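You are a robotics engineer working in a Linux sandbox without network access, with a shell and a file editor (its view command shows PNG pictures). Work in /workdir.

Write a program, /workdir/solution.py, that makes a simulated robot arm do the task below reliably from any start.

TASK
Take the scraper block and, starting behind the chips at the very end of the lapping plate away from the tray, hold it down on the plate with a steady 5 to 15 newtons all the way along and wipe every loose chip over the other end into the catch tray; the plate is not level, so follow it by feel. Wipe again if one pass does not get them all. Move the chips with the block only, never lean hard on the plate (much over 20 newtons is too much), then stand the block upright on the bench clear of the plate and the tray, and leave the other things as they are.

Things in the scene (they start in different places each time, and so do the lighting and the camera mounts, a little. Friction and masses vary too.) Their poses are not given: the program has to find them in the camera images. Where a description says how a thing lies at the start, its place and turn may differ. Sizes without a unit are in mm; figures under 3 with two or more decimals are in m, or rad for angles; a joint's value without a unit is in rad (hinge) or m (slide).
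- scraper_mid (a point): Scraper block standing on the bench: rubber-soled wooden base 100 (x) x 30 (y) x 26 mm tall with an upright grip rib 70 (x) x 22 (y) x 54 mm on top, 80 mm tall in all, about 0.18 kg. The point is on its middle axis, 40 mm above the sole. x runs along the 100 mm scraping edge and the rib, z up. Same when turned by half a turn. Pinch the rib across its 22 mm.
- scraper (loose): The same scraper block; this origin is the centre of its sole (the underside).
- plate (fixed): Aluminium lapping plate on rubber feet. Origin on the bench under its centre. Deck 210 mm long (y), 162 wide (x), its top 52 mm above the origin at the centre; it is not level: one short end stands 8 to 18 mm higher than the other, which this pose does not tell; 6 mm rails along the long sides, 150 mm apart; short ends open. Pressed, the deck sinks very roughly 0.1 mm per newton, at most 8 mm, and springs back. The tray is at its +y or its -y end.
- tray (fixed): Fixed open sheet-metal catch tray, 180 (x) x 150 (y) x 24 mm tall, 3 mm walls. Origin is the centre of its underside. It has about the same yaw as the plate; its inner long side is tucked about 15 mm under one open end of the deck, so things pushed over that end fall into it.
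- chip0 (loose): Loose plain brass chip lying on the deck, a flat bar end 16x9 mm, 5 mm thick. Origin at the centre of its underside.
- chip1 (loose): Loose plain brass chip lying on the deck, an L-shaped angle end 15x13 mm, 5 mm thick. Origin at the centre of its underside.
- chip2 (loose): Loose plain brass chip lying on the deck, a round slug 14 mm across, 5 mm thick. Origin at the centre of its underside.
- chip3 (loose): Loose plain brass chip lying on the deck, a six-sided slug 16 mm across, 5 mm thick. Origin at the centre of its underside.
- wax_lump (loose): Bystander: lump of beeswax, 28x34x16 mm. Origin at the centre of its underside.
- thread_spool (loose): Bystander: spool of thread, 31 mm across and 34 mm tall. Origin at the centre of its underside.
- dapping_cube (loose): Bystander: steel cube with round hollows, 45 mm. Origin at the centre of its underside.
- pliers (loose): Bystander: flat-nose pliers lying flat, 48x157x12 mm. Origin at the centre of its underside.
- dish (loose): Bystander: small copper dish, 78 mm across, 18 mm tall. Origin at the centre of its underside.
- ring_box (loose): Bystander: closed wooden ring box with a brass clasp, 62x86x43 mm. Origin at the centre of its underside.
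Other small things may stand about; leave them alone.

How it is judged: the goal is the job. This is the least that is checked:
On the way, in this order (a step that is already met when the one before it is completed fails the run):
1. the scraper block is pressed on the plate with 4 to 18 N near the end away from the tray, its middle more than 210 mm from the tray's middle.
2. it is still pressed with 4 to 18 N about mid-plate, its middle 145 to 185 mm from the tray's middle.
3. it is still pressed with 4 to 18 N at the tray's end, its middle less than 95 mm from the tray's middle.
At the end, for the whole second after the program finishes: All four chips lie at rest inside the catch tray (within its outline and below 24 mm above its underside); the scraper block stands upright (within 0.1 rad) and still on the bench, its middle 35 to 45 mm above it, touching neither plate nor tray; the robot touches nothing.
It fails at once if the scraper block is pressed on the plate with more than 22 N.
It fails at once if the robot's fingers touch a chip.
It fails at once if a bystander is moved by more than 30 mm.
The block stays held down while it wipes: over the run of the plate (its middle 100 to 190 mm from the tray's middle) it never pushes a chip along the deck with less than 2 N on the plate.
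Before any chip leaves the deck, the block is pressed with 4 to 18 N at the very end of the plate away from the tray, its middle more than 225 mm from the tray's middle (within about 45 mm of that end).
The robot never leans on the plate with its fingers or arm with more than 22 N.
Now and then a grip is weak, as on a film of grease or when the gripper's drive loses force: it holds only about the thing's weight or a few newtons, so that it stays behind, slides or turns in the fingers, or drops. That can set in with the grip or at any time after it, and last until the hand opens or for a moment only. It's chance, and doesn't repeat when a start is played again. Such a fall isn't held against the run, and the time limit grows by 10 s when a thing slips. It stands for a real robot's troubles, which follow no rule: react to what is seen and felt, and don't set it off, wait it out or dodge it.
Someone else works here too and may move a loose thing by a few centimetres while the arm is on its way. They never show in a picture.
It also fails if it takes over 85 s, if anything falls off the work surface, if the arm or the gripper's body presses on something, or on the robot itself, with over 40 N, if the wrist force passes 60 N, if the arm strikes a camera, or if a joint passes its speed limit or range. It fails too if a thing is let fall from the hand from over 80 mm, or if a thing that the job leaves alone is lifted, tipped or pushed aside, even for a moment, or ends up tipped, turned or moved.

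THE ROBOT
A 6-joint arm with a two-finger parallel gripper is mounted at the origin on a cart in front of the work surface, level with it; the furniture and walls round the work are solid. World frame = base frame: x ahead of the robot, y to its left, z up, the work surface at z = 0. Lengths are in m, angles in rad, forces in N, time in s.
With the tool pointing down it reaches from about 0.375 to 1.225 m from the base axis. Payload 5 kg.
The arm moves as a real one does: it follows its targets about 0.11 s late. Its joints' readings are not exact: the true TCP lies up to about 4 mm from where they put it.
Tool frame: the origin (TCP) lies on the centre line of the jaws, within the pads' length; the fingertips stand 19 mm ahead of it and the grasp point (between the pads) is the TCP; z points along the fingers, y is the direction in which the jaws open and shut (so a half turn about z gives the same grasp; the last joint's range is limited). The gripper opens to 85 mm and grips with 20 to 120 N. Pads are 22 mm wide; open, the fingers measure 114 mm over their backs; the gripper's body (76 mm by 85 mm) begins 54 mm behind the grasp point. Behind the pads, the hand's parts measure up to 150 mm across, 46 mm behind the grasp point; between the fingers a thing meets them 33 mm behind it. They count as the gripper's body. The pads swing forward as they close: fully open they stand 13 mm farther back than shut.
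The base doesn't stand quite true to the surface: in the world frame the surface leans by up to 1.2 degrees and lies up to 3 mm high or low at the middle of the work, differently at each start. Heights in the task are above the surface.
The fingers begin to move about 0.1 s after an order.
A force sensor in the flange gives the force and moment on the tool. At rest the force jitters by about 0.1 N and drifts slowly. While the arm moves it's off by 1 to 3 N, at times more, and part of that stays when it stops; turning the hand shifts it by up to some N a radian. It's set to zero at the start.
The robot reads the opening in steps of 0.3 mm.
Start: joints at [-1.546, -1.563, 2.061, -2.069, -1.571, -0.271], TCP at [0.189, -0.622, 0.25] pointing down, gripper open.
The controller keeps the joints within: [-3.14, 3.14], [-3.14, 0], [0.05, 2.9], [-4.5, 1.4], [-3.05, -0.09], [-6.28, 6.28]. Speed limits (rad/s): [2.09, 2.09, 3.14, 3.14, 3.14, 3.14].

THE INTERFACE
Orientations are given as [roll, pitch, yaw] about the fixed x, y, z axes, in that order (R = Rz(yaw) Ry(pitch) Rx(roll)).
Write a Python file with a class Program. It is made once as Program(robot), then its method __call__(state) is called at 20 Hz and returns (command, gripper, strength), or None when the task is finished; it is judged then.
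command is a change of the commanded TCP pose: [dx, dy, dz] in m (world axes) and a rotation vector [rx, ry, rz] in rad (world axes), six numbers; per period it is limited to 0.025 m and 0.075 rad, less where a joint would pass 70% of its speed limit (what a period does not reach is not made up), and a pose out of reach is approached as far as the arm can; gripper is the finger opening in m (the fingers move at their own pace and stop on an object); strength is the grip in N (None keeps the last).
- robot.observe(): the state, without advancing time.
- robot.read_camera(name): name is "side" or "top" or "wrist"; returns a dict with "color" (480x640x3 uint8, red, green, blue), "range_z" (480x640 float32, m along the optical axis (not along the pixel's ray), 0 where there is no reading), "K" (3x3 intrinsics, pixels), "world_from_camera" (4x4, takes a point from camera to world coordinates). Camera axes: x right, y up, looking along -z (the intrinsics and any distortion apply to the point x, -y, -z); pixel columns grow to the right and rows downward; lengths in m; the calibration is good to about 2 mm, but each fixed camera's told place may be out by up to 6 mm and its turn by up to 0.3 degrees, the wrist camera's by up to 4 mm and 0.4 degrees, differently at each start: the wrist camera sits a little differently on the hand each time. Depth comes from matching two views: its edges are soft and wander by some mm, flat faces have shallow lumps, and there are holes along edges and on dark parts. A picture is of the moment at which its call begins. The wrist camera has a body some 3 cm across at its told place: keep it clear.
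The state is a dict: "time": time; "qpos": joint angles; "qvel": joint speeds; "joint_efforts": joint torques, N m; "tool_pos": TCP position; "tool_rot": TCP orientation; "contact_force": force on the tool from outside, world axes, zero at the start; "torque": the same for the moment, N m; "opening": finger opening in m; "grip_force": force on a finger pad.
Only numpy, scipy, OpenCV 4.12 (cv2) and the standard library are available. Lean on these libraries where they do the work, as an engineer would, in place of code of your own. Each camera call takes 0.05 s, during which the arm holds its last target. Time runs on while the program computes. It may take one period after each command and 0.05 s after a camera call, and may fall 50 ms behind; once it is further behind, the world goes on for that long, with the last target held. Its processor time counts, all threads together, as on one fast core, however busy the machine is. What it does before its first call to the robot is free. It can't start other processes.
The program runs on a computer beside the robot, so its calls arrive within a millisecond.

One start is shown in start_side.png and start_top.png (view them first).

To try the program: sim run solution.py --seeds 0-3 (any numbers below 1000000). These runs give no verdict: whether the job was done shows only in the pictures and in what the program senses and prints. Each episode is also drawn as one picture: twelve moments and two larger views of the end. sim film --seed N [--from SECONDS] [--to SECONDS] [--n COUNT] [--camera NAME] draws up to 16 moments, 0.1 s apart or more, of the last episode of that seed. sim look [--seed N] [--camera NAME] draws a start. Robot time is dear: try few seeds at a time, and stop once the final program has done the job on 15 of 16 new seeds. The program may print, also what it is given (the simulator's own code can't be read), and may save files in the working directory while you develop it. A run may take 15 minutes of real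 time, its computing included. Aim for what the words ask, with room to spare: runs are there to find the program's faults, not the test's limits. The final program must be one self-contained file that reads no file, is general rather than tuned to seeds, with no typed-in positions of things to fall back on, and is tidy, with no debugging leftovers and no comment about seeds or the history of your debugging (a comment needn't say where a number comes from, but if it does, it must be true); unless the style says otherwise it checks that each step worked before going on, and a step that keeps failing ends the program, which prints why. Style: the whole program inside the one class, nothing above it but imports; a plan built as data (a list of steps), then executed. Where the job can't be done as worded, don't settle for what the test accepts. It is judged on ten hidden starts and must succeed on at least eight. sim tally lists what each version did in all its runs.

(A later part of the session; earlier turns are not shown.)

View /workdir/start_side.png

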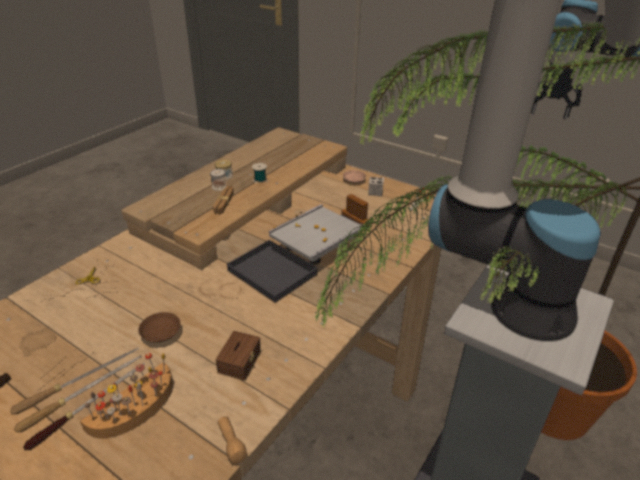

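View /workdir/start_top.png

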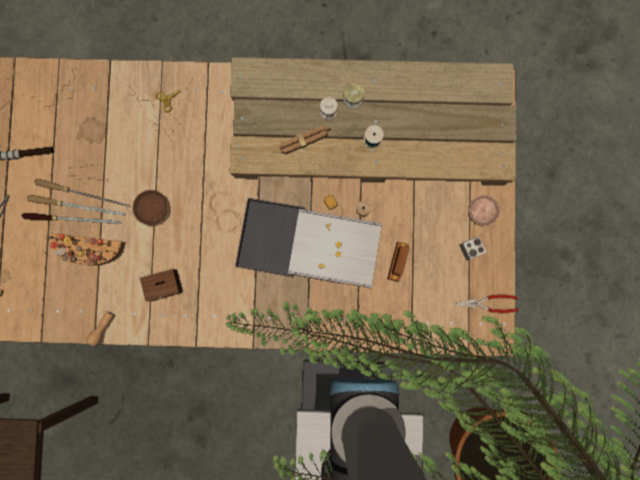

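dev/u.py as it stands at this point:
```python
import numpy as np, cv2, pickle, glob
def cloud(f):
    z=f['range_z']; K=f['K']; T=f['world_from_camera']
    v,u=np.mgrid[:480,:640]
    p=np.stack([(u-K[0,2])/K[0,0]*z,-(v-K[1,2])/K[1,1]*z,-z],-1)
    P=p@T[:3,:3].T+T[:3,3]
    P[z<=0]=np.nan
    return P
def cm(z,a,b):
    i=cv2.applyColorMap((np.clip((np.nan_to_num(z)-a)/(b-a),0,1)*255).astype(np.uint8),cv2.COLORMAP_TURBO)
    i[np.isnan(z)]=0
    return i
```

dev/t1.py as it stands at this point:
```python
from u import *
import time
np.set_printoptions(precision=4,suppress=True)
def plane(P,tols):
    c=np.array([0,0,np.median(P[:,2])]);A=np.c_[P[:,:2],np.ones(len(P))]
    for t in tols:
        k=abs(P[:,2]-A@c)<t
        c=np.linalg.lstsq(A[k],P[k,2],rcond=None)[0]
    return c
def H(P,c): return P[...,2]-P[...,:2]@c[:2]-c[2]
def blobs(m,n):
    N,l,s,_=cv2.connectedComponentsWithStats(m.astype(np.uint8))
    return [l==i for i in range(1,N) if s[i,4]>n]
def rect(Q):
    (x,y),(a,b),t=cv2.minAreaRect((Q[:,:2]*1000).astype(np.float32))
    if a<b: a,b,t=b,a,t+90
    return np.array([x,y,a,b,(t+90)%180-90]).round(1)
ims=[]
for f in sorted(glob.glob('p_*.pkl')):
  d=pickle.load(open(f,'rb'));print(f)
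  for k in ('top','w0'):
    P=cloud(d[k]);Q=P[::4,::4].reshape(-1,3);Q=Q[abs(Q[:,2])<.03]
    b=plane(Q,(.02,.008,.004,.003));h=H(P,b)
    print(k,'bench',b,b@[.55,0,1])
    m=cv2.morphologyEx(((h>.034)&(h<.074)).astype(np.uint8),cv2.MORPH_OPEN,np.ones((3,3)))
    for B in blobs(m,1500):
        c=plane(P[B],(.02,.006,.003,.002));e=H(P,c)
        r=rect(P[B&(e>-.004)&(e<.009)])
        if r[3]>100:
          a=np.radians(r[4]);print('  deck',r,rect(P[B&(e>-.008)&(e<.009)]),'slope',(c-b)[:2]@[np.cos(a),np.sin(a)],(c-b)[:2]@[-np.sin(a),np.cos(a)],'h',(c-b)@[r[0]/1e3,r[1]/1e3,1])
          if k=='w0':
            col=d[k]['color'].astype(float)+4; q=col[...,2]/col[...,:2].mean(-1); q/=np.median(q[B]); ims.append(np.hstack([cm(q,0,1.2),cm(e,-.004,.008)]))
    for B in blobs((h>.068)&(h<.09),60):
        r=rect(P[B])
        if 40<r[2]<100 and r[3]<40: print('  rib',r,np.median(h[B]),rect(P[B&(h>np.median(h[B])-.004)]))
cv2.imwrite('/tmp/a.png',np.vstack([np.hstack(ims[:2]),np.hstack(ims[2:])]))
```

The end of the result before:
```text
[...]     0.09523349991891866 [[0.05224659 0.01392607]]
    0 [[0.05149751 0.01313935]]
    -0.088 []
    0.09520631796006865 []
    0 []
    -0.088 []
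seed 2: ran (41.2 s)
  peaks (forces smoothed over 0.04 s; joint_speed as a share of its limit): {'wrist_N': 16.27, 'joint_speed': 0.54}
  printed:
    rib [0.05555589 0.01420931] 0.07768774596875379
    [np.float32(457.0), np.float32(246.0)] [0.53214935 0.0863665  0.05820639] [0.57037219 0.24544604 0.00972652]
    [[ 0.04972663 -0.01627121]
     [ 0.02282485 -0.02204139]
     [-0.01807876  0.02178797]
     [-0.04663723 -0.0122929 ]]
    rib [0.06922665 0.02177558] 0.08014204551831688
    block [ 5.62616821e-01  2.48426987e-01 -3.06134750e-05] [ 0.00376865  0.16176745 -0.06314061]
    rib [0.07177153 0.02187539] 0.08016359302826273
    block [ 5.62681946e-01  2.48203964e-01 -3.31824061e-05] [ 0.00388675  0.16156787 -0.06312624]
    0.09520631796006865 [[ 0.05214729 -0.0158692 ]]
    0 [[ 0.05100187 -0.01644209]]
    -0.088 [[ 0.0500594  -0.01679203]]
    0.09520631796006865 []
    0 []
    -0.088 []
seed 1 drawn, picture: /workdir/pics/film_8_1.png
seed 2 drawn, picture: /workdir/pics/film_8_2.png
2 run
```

```bash
cd /workdir/dev; python3 -c "import matplotlib; print(matplotlib.__version__)"; cat > show.py <<'E'
from u import *
import sys
np.set_printoptions(precision=2,suppress=True,linewidth=200)
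d=pickle.load(open(sorted(glob.glob('p_*.pkl'))[int(sys.argv[1])],'rb'))
a,b,k=map(float,sys.argv[2:5])
for l in d['log'][::int(k)]:
    if a<=l['time']<=b:
        z=l['zero'] if l['zero'] is not None else 0
        print('%.2f'%l['time'],'/'.join(l['names'][1:3]),l['tool_pos']*1e3,(l['tool_pos']-l['target'][:3,3])*1e3,'F',l['contact_force']-z,'T',l['torque'],'o %.1f g %.1f'%(l['opening']*1e3,l['grip_force']),'h %.2f r %.0f'%((l['height'] or 0)*1e3,(l['run'] or 0)*1e3))
E
cat > shots.py <<'E'
from u import *
import sys
d=pickle.load(open(sorted(glob.glob('p_*.pkl'))[int(sys.argv[1])],'rb'))
ims=[]
for i,(n,st,f) in enumerate(d['shots']):
    if len(sys.argv)>2 and not float(sys.argv[2])<=st['time']<=float(sys.argv[3]): continue
    z=f['range_z'].copy(); z[z==0]=np.nan
    im=cv2.resize(np.hstack([f['color'][...,::-1],cm(z,.08,.26)]),None,fx=.5,fy=.5,interpolation=cv2.INTER_AREA)
    cv2.putText(im,'%d t=%.1f'%(i,st['time']),(5,20),0,.6,(255,255,255),2); ims.append(im)
ims=ims[:21]
while len(ims)%3: ims.append(ims[0]*0)
cv2.imwrite('/tmp/a.png',np.vstack([np.hstack(ims[i:i+3]) for i in range(0,len(ims),3)]))
E
python3 show.py 1 7 24 3; python3 shots.py 1
```

View /tmp/a.png

View /workdir/pics/film_8_1.png

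```text
7.10 grip/wait [480.86 250.77  54.82] [-2.63 -5.84  0.09] F [2.36 9.42 0.18] T [ 0.04 -0.04  0.16] o 46.0 g 0.0 h 0.00 r 0
7.30 grip/wait [480.88 250.78  54.83] [-2.61 -5.82  0.09] F [ 2.2   9.48 -0.1 ] T [ 0.05 -0.04  0.15] o 40.0 g 0.0 h 0.00 r 0
7.45 grip/wait [480.97 250.82  54.9 ] [-2.52 -5.79  0.17] F [1.43 9.32 1.72] T [-0.07  0.28  0.12] o 21.2 g 77.9 h 0.00 r 0
7.60 grip/wait [480.95 250.81  54.9 ] [-2.54 -5.8   0.17] F [ 1.75 10.    2.22] T [0.09 0.11 0.13] o 21.2 g 77.9 h 0.00 r 0
7.75 grip/wait [480.94 250.8   54.88] [-2.55 -5.81  0.15] F [1.91 9.18 1.58] T [0.08 0.02 0.18] o 21.2 g 79.0 h 0.00 r 0
7.90 grip/wait [480.94 250.8   54.88] [-2.55 -5.81  0.15] F [1.88 9.52 1.38] T [0.08 0.02 0.17] o 21.2 g 79.0 h 0.00 r 0
8.10 lift/carry [480.77 250.6   55.02] [-1.57 -3.11 -5.79] F [ 1.84  9.8  -2.36] T [ 0.08 -0.03  0.16] o 21.2 g 78.5 h 0.00 r 0
8.25 lift/carry [479.44 247.78  60.73] [-1.75 -3.02 -6.15] F [ 1.12  9.73 -2.84] T [ 0.04 -0.    0.16] o 21.2 g 78.5 h 0.00 r 0
8.40 lift/carry [478.64 245.3   66.27] [-2.55 -5.5  -0.61] F [ 2.37  9.45 -2.16] T [0.01 0.   0.17] o 21.2 g 78.5 h 0.00 r 0
8.55 lift/carry [478.46 244.98  66.83] [-2.74 -5.83 -0.3 ] F [ 1.99  9.93 -2.53] T [ 0.04 -0.    0.16] o 21.2 g 78.5 h 0.00 r 0
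8.75 lift/carry [478.32 244.93  67.66] [ -3.1   -5.88 -10.14] F [ 2.31  9.62 -3.58] T [ 0.04 -0.01  0.17] o 21.2 g 78.5 h 0.00 r 0
8.90 lift/carry [478.39 244.89  78.42] [ -3.55  -5.93 -24.48] F [ 1.27  8.89 -4.99] T [ 0.04 -0.    0.16] o 21.2 g 75.0 h 0.00 r 0
9.05 lift/carry [479.18 244.98 101.93] [ -3.22  -5.87 -22.63] F [ 3.15  9.36 -3.23] T [ 0.04 -0.01  0.16] o 21.2 g 75.0 h 0.00 r 0
9.20 lift/carry [479.91 245.06 122.76] [-2.6  -5.78 -7.1 ] F [ 2.6   9.92 -0.74] T [ 0.05 -0.02  0.16] o 21.2 g 75.0 h 0.00 r 0
9.35 lift/carry [479.94 245.04 129.36] [-2.57 -5.8  -0.51] F [ 1.76  9.35 -2.46] T [ 0.04 -0.01  0.17] o 21.2 g 75.0 h 0.00 r 0
9.50 touch_down/carry [479.77 245.   129.8 ] [-2.77 -5.59 -0.05] F [ 1.98  9.77 -2.99] T [0.04 0.   0.16] o 21.2 g 75.0 h 0.00 r -98
9.70 touch_down/carry [479.8  244.1  129.77] [-3.58  4.23  0.32] F [ 2.11 10.61 -2.28] T [0.2  0.   0.16] o 21.2 g 75.0 h 0.00 r -98
9.85 touch_down/carry [480.68 232.98 129.35] [-4.83 20.03  0.91] F [ 1.64 11.05 -1.58] T [0.24 0.01 0.16] o 21.2 g 75.0 h 0.00 r -98
10.00 touch_down/carry [482.79 207.63 128.4 ] [-4.84 21.6   0.97] F [ 2.87 10.78 -2.56] T [-0.02 -0.04  0.17] o 21.2 g 75.1 h 0.00 r -98
10.15 touch_down/carry [484.8  182.12 127.43] [-3.68  6.81  0.4 ] F [ 2.18  8.41 -0.89] T [-0.3  -0.09  0.17] o 21.2 g 75.0 h 0.00 r -98
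10.30 touch_down/carry [485.67 170.77 127.01] [-2.73 -4.44  2.5 ] F [ 2.61  8.78 -2.12] T [-0.23 -0.08  0.17] o 21.2 g 75.0 h 0.00 r -98
10.45 touch_down/carry [485.78 169.48 123.82] [-2.25 -6.22  8.34] F [ 1.98 10.11 -0.34] T [-0.12 -0.09  0.17] o 21.2 g 75.0 h 0.00 r -98
10.60 touch_down/carry [485.19 169.82 116.47] [-2.83 -5.91  1.42] F [ 2.61  9.57 -2.82] T [-0.11 -0.06  0.17] o 21.2 g 75.0 h 0.00 r -98
10.75 touch_down/carry [485.17 169.89 115.03] [-2.85 -5.83 -0.02] F [ 2.1   9.85 -1.96] T [-0.11 -0.08  0.16] o 21.2 g 75.0 h 0.00 r -98
10.95 touch_down/tare [485.22 169.9  114.98] [-2.8  -5.82 -0.07] F [ 2.02  9.76 -1.85] T [-0.1  -0.08  0.16] o 21.2 g 75.0 h 0.00 r -98
11.10 touch_down/step_to [485.21 169.91 114.97] [-2.79 -5.84  0.32] F [ 0.01 -0.11  0.27] T [-0.1  -0.08  0.16] o 21.2 g 75.0 h 3.60 r -98
11.25 touch_down/step_to [485.22 169.92 114.6 ] [-2.75 -5.86  0.54] F [ 0.01 -0.01  0.18] T [-0.11 -0.08  0.16] o 21.2 g 75.0 h 3.00 r -98
11.40 touch_down/step_to [485.18 169.95 114.  ] [-2.77 -5.86  0.55] F [ 0.15 -0.09  0.11] T [-0.11 -0.07  0.16] o 21.2 g 75.0 h 2.40 r -98
11.55 touch_down/step_to [485.16 169.98 113.41] [-2.76 -5.86  0.55] F [ 0.25 -0.03  0.27] T [-0.1  -0.08  0.15] o 21.2 g 75.0 h 1.80 r -98
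11.70 touch_down/step_to [485.14 170.02 112.81] [-2.76 -5.86  0.56] F [-0.26 -0.42 -0.08] T [-0.11 -0.06  0.16] o 21.2 g 75.0 h 1.20 r -98
11.85 touch_down/step_to [485.11 170.05 112.21] [-2.76 -5.86  0.56] F [-0.2  -0.38  0.27] T [-0.11 -0.07  0.16] o 21.2 g 75.0 h 0.60 r -98
12.00 touch_down/press [485.13 170.09 111.66] [-2.73 -5.85  0.5 ] F [-0.51 -0.84  1.61] T [-0.07  0.1   0.17] o 21.2 g 75.2 h 0.10 r -98
12.15 touch_down/press [485.15 170.12 111.23] [-2.7  -5.84  0.33] F [-2.34 -0.19  3.97] T [-0.05  0.45  0.18] o 21.2 g 75.0 h -0.16 r -98
12.30 touch_down/press [485.15 170.15 111.  ] [-2.69 -5.82  0.28] F [-3.24  0.1   6.14] T [-0.05  0.75  0.19] o 21.2 g 75.0 h -0.34 r -98
12.45 touch_down/press [485.16 170.16 110.86] [-2.67 -5.81  0.25] F [-3.9  -0.41  7.64] T [0.   0.97 0.18] o 21.2 g 75.0 h -0.45 r -98
12.60 touch_down/press [485.16 170.18 110.76] [-2.67 -5.8   0.24] F [-4.24 -0.16  8.18] T [0.05 1.05 0.19] o 21.2 g 75.0 h -0.54 r -98
12.75 touch_down/press [485.19 170.18 110.69] [-2.64 -5.8   0.25] F [-4.24  0.02  7.99] T [0.09 0.99 0.19] o 21.2 g 75.0 h -0.62 r -98
12.90 wipe/press [485.24 170.08 110.62] [-2.83 -5.04  0.31] F [-3.65  1.21  8.22] T [0.31 0.97 0.19] o 21.2 g 75.0 h -0.69 r -97
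13.05 wipe/press [485.5  169.41 110.54] [-3.16 -3.54  0.43] F [-3.37  4.24  8.82] T [1.34 0.73 0.2 ] o 21.2 g 74.9 h -0.74 r -95
13.20 wipe/press [486.23 167.33 110.44] [-3.39 -2.17  0.63] F [-2.29  4.75  8.53] T [1.5  0.45 0.18] o 21.2 g 74.9 h -0.82 r -92
13.35 wipe/press [487.23 163.94 110.18] [-3.69 -0.85  0.75] F [-1.2   5.91  8.51] T [1.67 0.41 0.17] o 21.2 g 74.9 h -0.89 r -87
13.50 wipe/press [488.54 159.36 109.85] [-3.77 -0.38  0.8 ] F [-2.26  6.42  9.46] T [1.82 0.46 0.18] o 21.2 g 75.0 h -0.93 r -81
13.65 wipe/press [489.95 154.35 109.49] [-3.75 -0.34  0.82] F [-1.03  6.06  8.75] T [1.74 0.42 0.17] o 21.2 g 75.0 h -0.98 r -76
13.80 wipe/press [491.34 149.3  109.1 ] [-3.76 -0.34  0.82] F [-1.47  6.1   9.33] T [1.89 0.48 0.17] o 21.2 g 75.0 h -1.03 r -71
13.95 wipe/press [492.75 144.25 108.72] [-3.75 -0.35  0.82] F [-2.26  6.71  9.48] T [1.88 0.47 0.17] o 21.2 g 75.1 h -1.08 r -66
14.10 wipe/press [494.14 139.21 108.33] [-3.75 -0.34  0.8 ] F [-2.06  6.64  9.61] T [1.8  0.44 0.17] o 21.2 g 75.0 h -1.11 r -60
14.25 wipe/press [495.52 134.16 107.96] [-3.76 -0.34  0.77] F [-1.83  6.25 10.78] T [1.89 0.47 0.17] o 21.2 g 75.0 h -1.12 r -55
14.40 wipe/press [496.91 129.1  107.6 ] [-3.77 -0.35  0.78] F [-1.81  6.36  9.43] T [1.77 0.42 0.16] o 21.2 g 75.0 h -1.15 r -50
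14.55 wipe/press [498.31 124.05 107.23] [-3.76 -0.35  0.81] F [-2.09  6.98  9.43] T [1.9  0.48 0.17] o 21.2 g 75.0 h -1.21 r -45
14.70 wipe/press [499.69 119.   106.84] [-3.77 -0.36  0.78] F [-1.    6.48  9.54] T [1.86 0.46 0.16] o 21.2 g 75.0 h -1.25 r -39
14.85 wipe/press [501.08 113.95 106.45] [-3.78 -0.37  0.77] F [-1.93  6.77 10.02] T [1.85 0.44 0.17] o 21.2 g 75.0 h -1.29 r -34
15.00 wipe/press [502.48 108.9  106.08] [-3.78 -0.37  0.77] F [-1.39  5.86 10.26] T [1.9  0.48 0.16] o 21.2 g 75.0 h -1.32 r -29
15.15 wipe/press [503.87 103.85 105.7 ] [-3.79 -0.36  0.77] F [-2.08  5.74  9.42] T [1.88 0.47 0.17] o 21.2 g 75.0 h -1.37 r -24
15.30 wipe/press [505.27  98.8  105.33] [-3.78 -0.37  0.8 ] F [-2.44  7.07  9.1 ] T [1.9  0.48 0.16] o 21.2 g 75.0 h -1.44 r -18
15.45 wipe/press [506.65  93.75 104.92] [-3.79 -0.37  0.77] F [-1.7   5.8   8.86] T [1.75 0.38 0.16] o 21.2 g 74.9 h -1.48 r -13
15.60 wipe/press [508.03  88.7  104.53] [-3.8  -0.38  0.75] F [-2.21  5.98  9.2 ] T [1.85 0.46 0.16] o 21.2 g 74.9 h -1.53 r -8
15.75 wipe/press [509.43  83.65 104.15] [-3.8  -0.38  0.79] F [-2.04  6.51  8.12] T [1.68 0.41 0.16] o 21.2 g 74.9 h -1.60 r -3
15.90 wipe/press [510.83  78.6  103.73] [-3.8  -0.39  0.78] F [-1.6   5.68  8.39] T [1.67 0.41 0.17] o 21.2 g 74.9 h -1.67 r 3
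16.05 wipe/press [512.2   73.55 103.32] [-3.81 -0.39  0.75] F [-2.06  6.21  9.27] T [1.84 0.44 0.16] o 21.2 g 74.9 h -1.72 r 8
16.20 wipe/press [513.59  68.51 102.93] [-3.82 -0.38  0.73] F [-2.66  6.45  9.43] T [1.82 0.44 0.16] o 21.2 g 74.9 h -1.75 r 13
16.35 wipe/press [514.99  63.47 102.56] [-3.81 -0.38  0.75] F [-1.98  5.87  8.91] T [1.76 0.4  0.15] o 21.2 g 74.9 h -1.81 r 18
16.50 wipe/press [516.38  58.41 102.16] [-3.82 -0.38  0.74] F [-1.89  5.78  9.  ] T [1.75 0.42 0.17] o 21.2 g 74.9 h -1.87 r 24
16.65 wipe/press [517.77  53.36 101.77] [-3.82 -0.39  0.74] F [-1.62  6.25  9.25] T [1.77 0.4  0.17] o 21.2 g 74.9 h -1.93 r 29
16.80 wipe/press [519.17  48.32 101.38] [-3.82 -0.38  0.72] F [-1.77  6.29  9.31] T [1.83 0.43 0.15] o 21.2 g 74.9 h -1.96 r 34
16.95 wipe/press [520.55  43.26 101.  ] [-3.83 -0.39  0.72] F [-2.04  5.84  9.82] T [1.77 0.41 0.16] o 21.2 g 74.9 h -2.01 r 39
17.10 wipe/press [521.95  38.22 100.62] [-3.83 -0.39  0.72] F [-1.81  6.78  9.17] T [1.83 0.42 0.17] o 21.2 g 74.9 h -2.04 r 45
17.25 wipe/press [523.35  33.17 100.25] [-3.83 -0.39  0.74] F [-1.61  6.69  8.8 ] T [1.89 0.42 0.17] o 21.2 g 75.0 h -2.10 r 50
17.40 wipe/press [524.73  28.12  99.85] [-3.84 -0.39  0.74] F [-1.57  5.65  8.93] T [1.78 0.41 0.17] o 21.2 g 74.9 h -2.16 r 55
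17.55 wipe/press [526.12  23.07  99.45] [-3.84 -0.39  0.71] F [-1.52  6.75  8.95] T [1.84 0.43 0.17] o 21.2 g 74.9 h -2.21 r 60
17.70 wipe/press [527.51  18.03  99.07] [-3.85 -0.39  0.72] F [-1.22  7.25  8.59] T [1.83 0.41 0.16] o 21.2 g 74.9 h -2.26 r 66
17.85 wipe/press [528.91  12.98  98.68] [-3.84 -0.39  0.71] F [-1.    6.82 10.08] T [1.9  0.45 0.17] o 21.2 g 75.0 h -2.30 r 71
18.00 wipe/press [530.3    7.93  98.3 ] [-3.85 -0.4   0.71] F [-1.71  6.42  9.59] T [1.81 0.4  0.16] o 21.2 g 74.9 h -2.35 r 76
18.15 wipe/press [531.69   2.88  97.92] [-3.85 -0.39  0.7 ] F [-1.31  6.06  9.07] T [1.76 0.4  0.16] o 21.2 g 74.9 h -2.38 r 81
18.30 wipe/press [533.04  -2.22  97.5 ] [-3.89 -0.45  0.72] F [-0.61  4.54  6.53] T [1.19 0.21 0.16] o 21.2 g 73.7 h -2.49 r 87
18.45 wipe/press [534.4   -7.12  97.08] [-3.56 -1.62  0.61] F [-2.38  6.39  9.36] T [1.79 0.44 0.16] o 21.2 g 74.0 h -2.55 r 90
18.60 wipe/press [535.46 -10.87  96.78] [-3.13 -3.08  0.5 ] F [-1.96  6.18  9.09] T [1.83 0.42 0.16] o 21.2 g 74.0 h -2.59 r 93
18.75 wipe/press [536.12 -13.25  96.58] [-2.87 -4.04  0.44] F [-1.35  5.67  9.6 ] T [1.83 0.42 0.15] o 21.2 g 74.0 h -2.64 r 94
18.90 wipe/press [536.52 -14.7   96.44] [-2.7  -4.63  0.39] F [-1.41  5.78  9.84] T [1.9  0.45 0.15] o 21.2 g 74.0 h -2.67 r 95
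19.05 wipe/press [536.74 -15.52  96.34] [-2.48 -5.45  0.34] F [-1.31  6.17  9.08] T [1.86 0.44 0.16] o 21.2 g 73.9 h -2.72 r 95
19.20 wipe/press [536.76 -15.63  96.28] [-2.46 -5.56  0.33] F [-1.49  5.98  9.28] T [1.95 0.43 0.14] o 21.2 g 73.9 h -2.77 r 95
19.40 inspect/carry [536.7  -15.68  96.44] [-2.79 -5.23 -6.4 ] F [0.68 2.09 2.33] T [ 0.63 -0.16  0.13] o 21.2 g 73.3 h -2.77 r 95
19.55 inspect/carry [536.55 -16.17 103.08] [ -3.4   -5.09 -11.16] F [-0.21  0.13 -1.63] T [-0.1  -0.06  0.16] o 21.2 g 72.9 h -2.77 r 95
19.70 inspect/carry [537.32 -16.83 112.93] [-2.65 -5.73 -1.74] F [-0.78 -0.7   0.52] T [-0.1  -0.07  0.17] o 21.2 g 72.9 h -2.77 r 95
19.85 inspect/carry [537.27 -16.89 114.58] [-2.69 -5.79 -0.1 ] F [-0.35 -0.1  -0.85] T [-0.1  -0.06  0.16] o 21.2 g 72.9 h -2.77 r 95
20.05 inspect/carry [537.18 -16.71 114.62] [-1.89 -8.86 -0.27] F [-0.5 -0.2 -1. ] T [-0.13 -0.07  0.16] o 21.2 g 72.9 h -2.77 r 95
20.20 inspect/carry [536.12 -12.79 114.9 ] [  1.46 -20.92  -1.05] F [ 0.01 -0.33  0.23] T [-0.27 -0.12  0.16] o 21.2 g 72.9 h -2.77 r 95
20.35 inspect/carry [531.86   2.8  115.93] [  4.55 -31.91  -1.78] F [ 0.67 -1.44 -0.63] T [-0.24 -0.11  0.15] o 21.2 g 72.9 h -2.77 r 95
20.50 inspect/carry [524.85  28.34 117.62] [  4.89 -32.94  -1.86] F [ 0.34  0.16 -0.78] T [-0.11 -0.07  0.16] o 21.2 g 72.9 h -2.77 r 95
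20.65 inspect/carry [517.66  54.05 119.31] [  2.12 -23.2   -1.23] F [-0.6   0.44 -0.9 ] T [ 0.03 -0.04  0.15] o 21.2 g 72.9 h -2.77 r 95
20.80 inspect/carry [513.15  69.99 120.37] [ -1.49 -10.52  -0.38] F [-0.41  0.01 -0.59] T [ 0.07 -0.03  0.15] o 21.2 g 73.3 h -2.77 r 95
20.95 inspect/carry [511.94  74.33 120.67] [-2.7  -6.17 -0.08] F [-0.27 -0.52 -0.79] T [-0.06 -0.06  0.15] o 21.2 g 73.3 h -2.77 r 95
21.10 inspect/carry [511.85  74.7  120.69] [-2.73 -5.99 -0.07] F [-0.08 -0.42 -0.46] T [-0.1  -0.07  0.15] o 21.2 g 73.3 h -2.77 r 95
21.30 inspect/carry [511.69  75.39 120.74] [ -0.53 -13.87  -0.59] F [ 0.17 -1.   -0.42] T [-0.21 -0.1   0.16] o 21.2 g 73.3 h -2.77 r 95
21.45 inspect/carry [509.26  84.42 121.35] [  3.61 -28.58  -1.56] F [ 0.37 -2.12  0.  ] T [-0.3  -0.13  0.16] o 21.2 g 73.3 h -2.77 r 95
21.60 inspect/carry [503.06 107.12 122.84] [  5.39 -34.74  -1.98] F [-1.79 -1.91 -0.67] T [-0.17 -0.09  0.16] o 21.2 g 73.3 h -2.77 r 95
21.75 inspect/carry [495.41 134.63 124.65] [  3.03 -26.39  -1.44] F [-0.2  -0.59 -0.1 ] T [ 0.02 -0.04  0.15] o 21.2 g 73.3 h -2.77 r 95
21.90 inspect/carry [490.08 153.44 125.91] [ -1.15 -11.71  -0.46] F [-1.44  0.22  0.08] T [ 0.09 -0.01  0.15] o 21.2 g 73.3 h -2.77 r 95
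22.05 inspect/carry [488.56 158.84 126.27] [-2.67 -6.3  -0.09] F [ 0.28 -0.55 -0.56] T [-0.05 -0.06  0.15] o 21.2 g 73.3 h -2.77 r 95
22.20 touch_down/carry [488.44 159.31 126.3 ] [-3.14 -5.94 -0.06] F [-0.05 -0.53  0.  ] T [-0.1  -0.06  0.15] o 21.2 g 73.3 h -2.77 r -88
22.40 touch_down/carry [489.54 159.68 126.23] [-13.81  -8.84   0.16] F [-1.61 -0.08 -0.34] T [-0.14  0.1   0.17] o 21.2 g 73.3 h -2.77 r -88
22.55 touch_down/carry [500.76 162.79 126.  ] [-18.69 -10.21   0.33] F [-0.83 -0.23 -0.69] T [-0.12 -0.01  0.16] o 21.2 g 73.3 h -2.77 r -88
22.70 touch_down/carry [515.15 166.65 125.75] [-6.61 -7.01  0.57] F [ 0.32 -0.85 -0.18] T [-0.06 -0.25  0.15] o 21.2 g 73.3 h -2.77 r -88
22.85 touch_down/carry [518.82 167.79 124.42] [-2.58 -6.38  8.27] F [ 0.23 -0.05  0.51] T [-0.1  -0.09  0.15] o 21.2 g 73.3 h -2.77 r -88
23.00 touch_down/carry [518.64 168.29 116.86] [-2.66 -6.02  3.22] F [-0.27  0.26 -0.06] T [-0.1  -0.08  0.16] o 21.2 g 73.3 h -2.77 r -88
23.15 touch_down/carry [518.41 168.46 113.73] [-2.89 -5.85  0.09] F [-0.69  0.11  0.27] T [-0.1  -0.07  0.16] o 21.2 g 73.3 h -2.77 r -88
23.35 touch_down/tare [518.51 168.48 113.57] [-2.79 -5.82 -0.07] F [-0.24  0.17  0.32] T [-0.1  -0.08  0.17] o 21.2 g 73.3 h -2.77 r -88
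23.50 touch_down/step_to [518.52 168.48 113.57] [-2.78 -5.84  0.14] F [-0.35  0.1   0.03] T [-0.1  -0.08  0.16] o 21.2 g 73.3 h 3.80 r -88
23.65 touch_down/step_to [518.52 168.49 113.36] [-2.75 -5.86  0.52] F [-0.42 -0.24  0.  ] T [-0.1  -0.08  0.16] o 21.2 g 73.3 h 3.20 r -88
23.80 touch_down/step_to [518.48 168.53 112.79] [-2.77 -5.86  0.55] F [ 0.18 -0.21  0.01] T [-0.1  -0.07  0.17] o 21.2 g 73.3 h 2.60 r -88
23.95 touch_down/step_to [518.46 168.56 112.19] [-2.76 -5.86  0.55] F [ 0.31  0.45 -0.09] T [-0.11 -0.08  0.16] o 21.2 g 73.3 h 2.00 r -88
Traceback (most recent call last):
  File "<string>", line 1, in <module>
    import matplotlib; print(matplotlib.__version__)
    ^^^^^^^^^^^^^^^^^
ModuleNotFoundError: No module named 'matplotlib'
```

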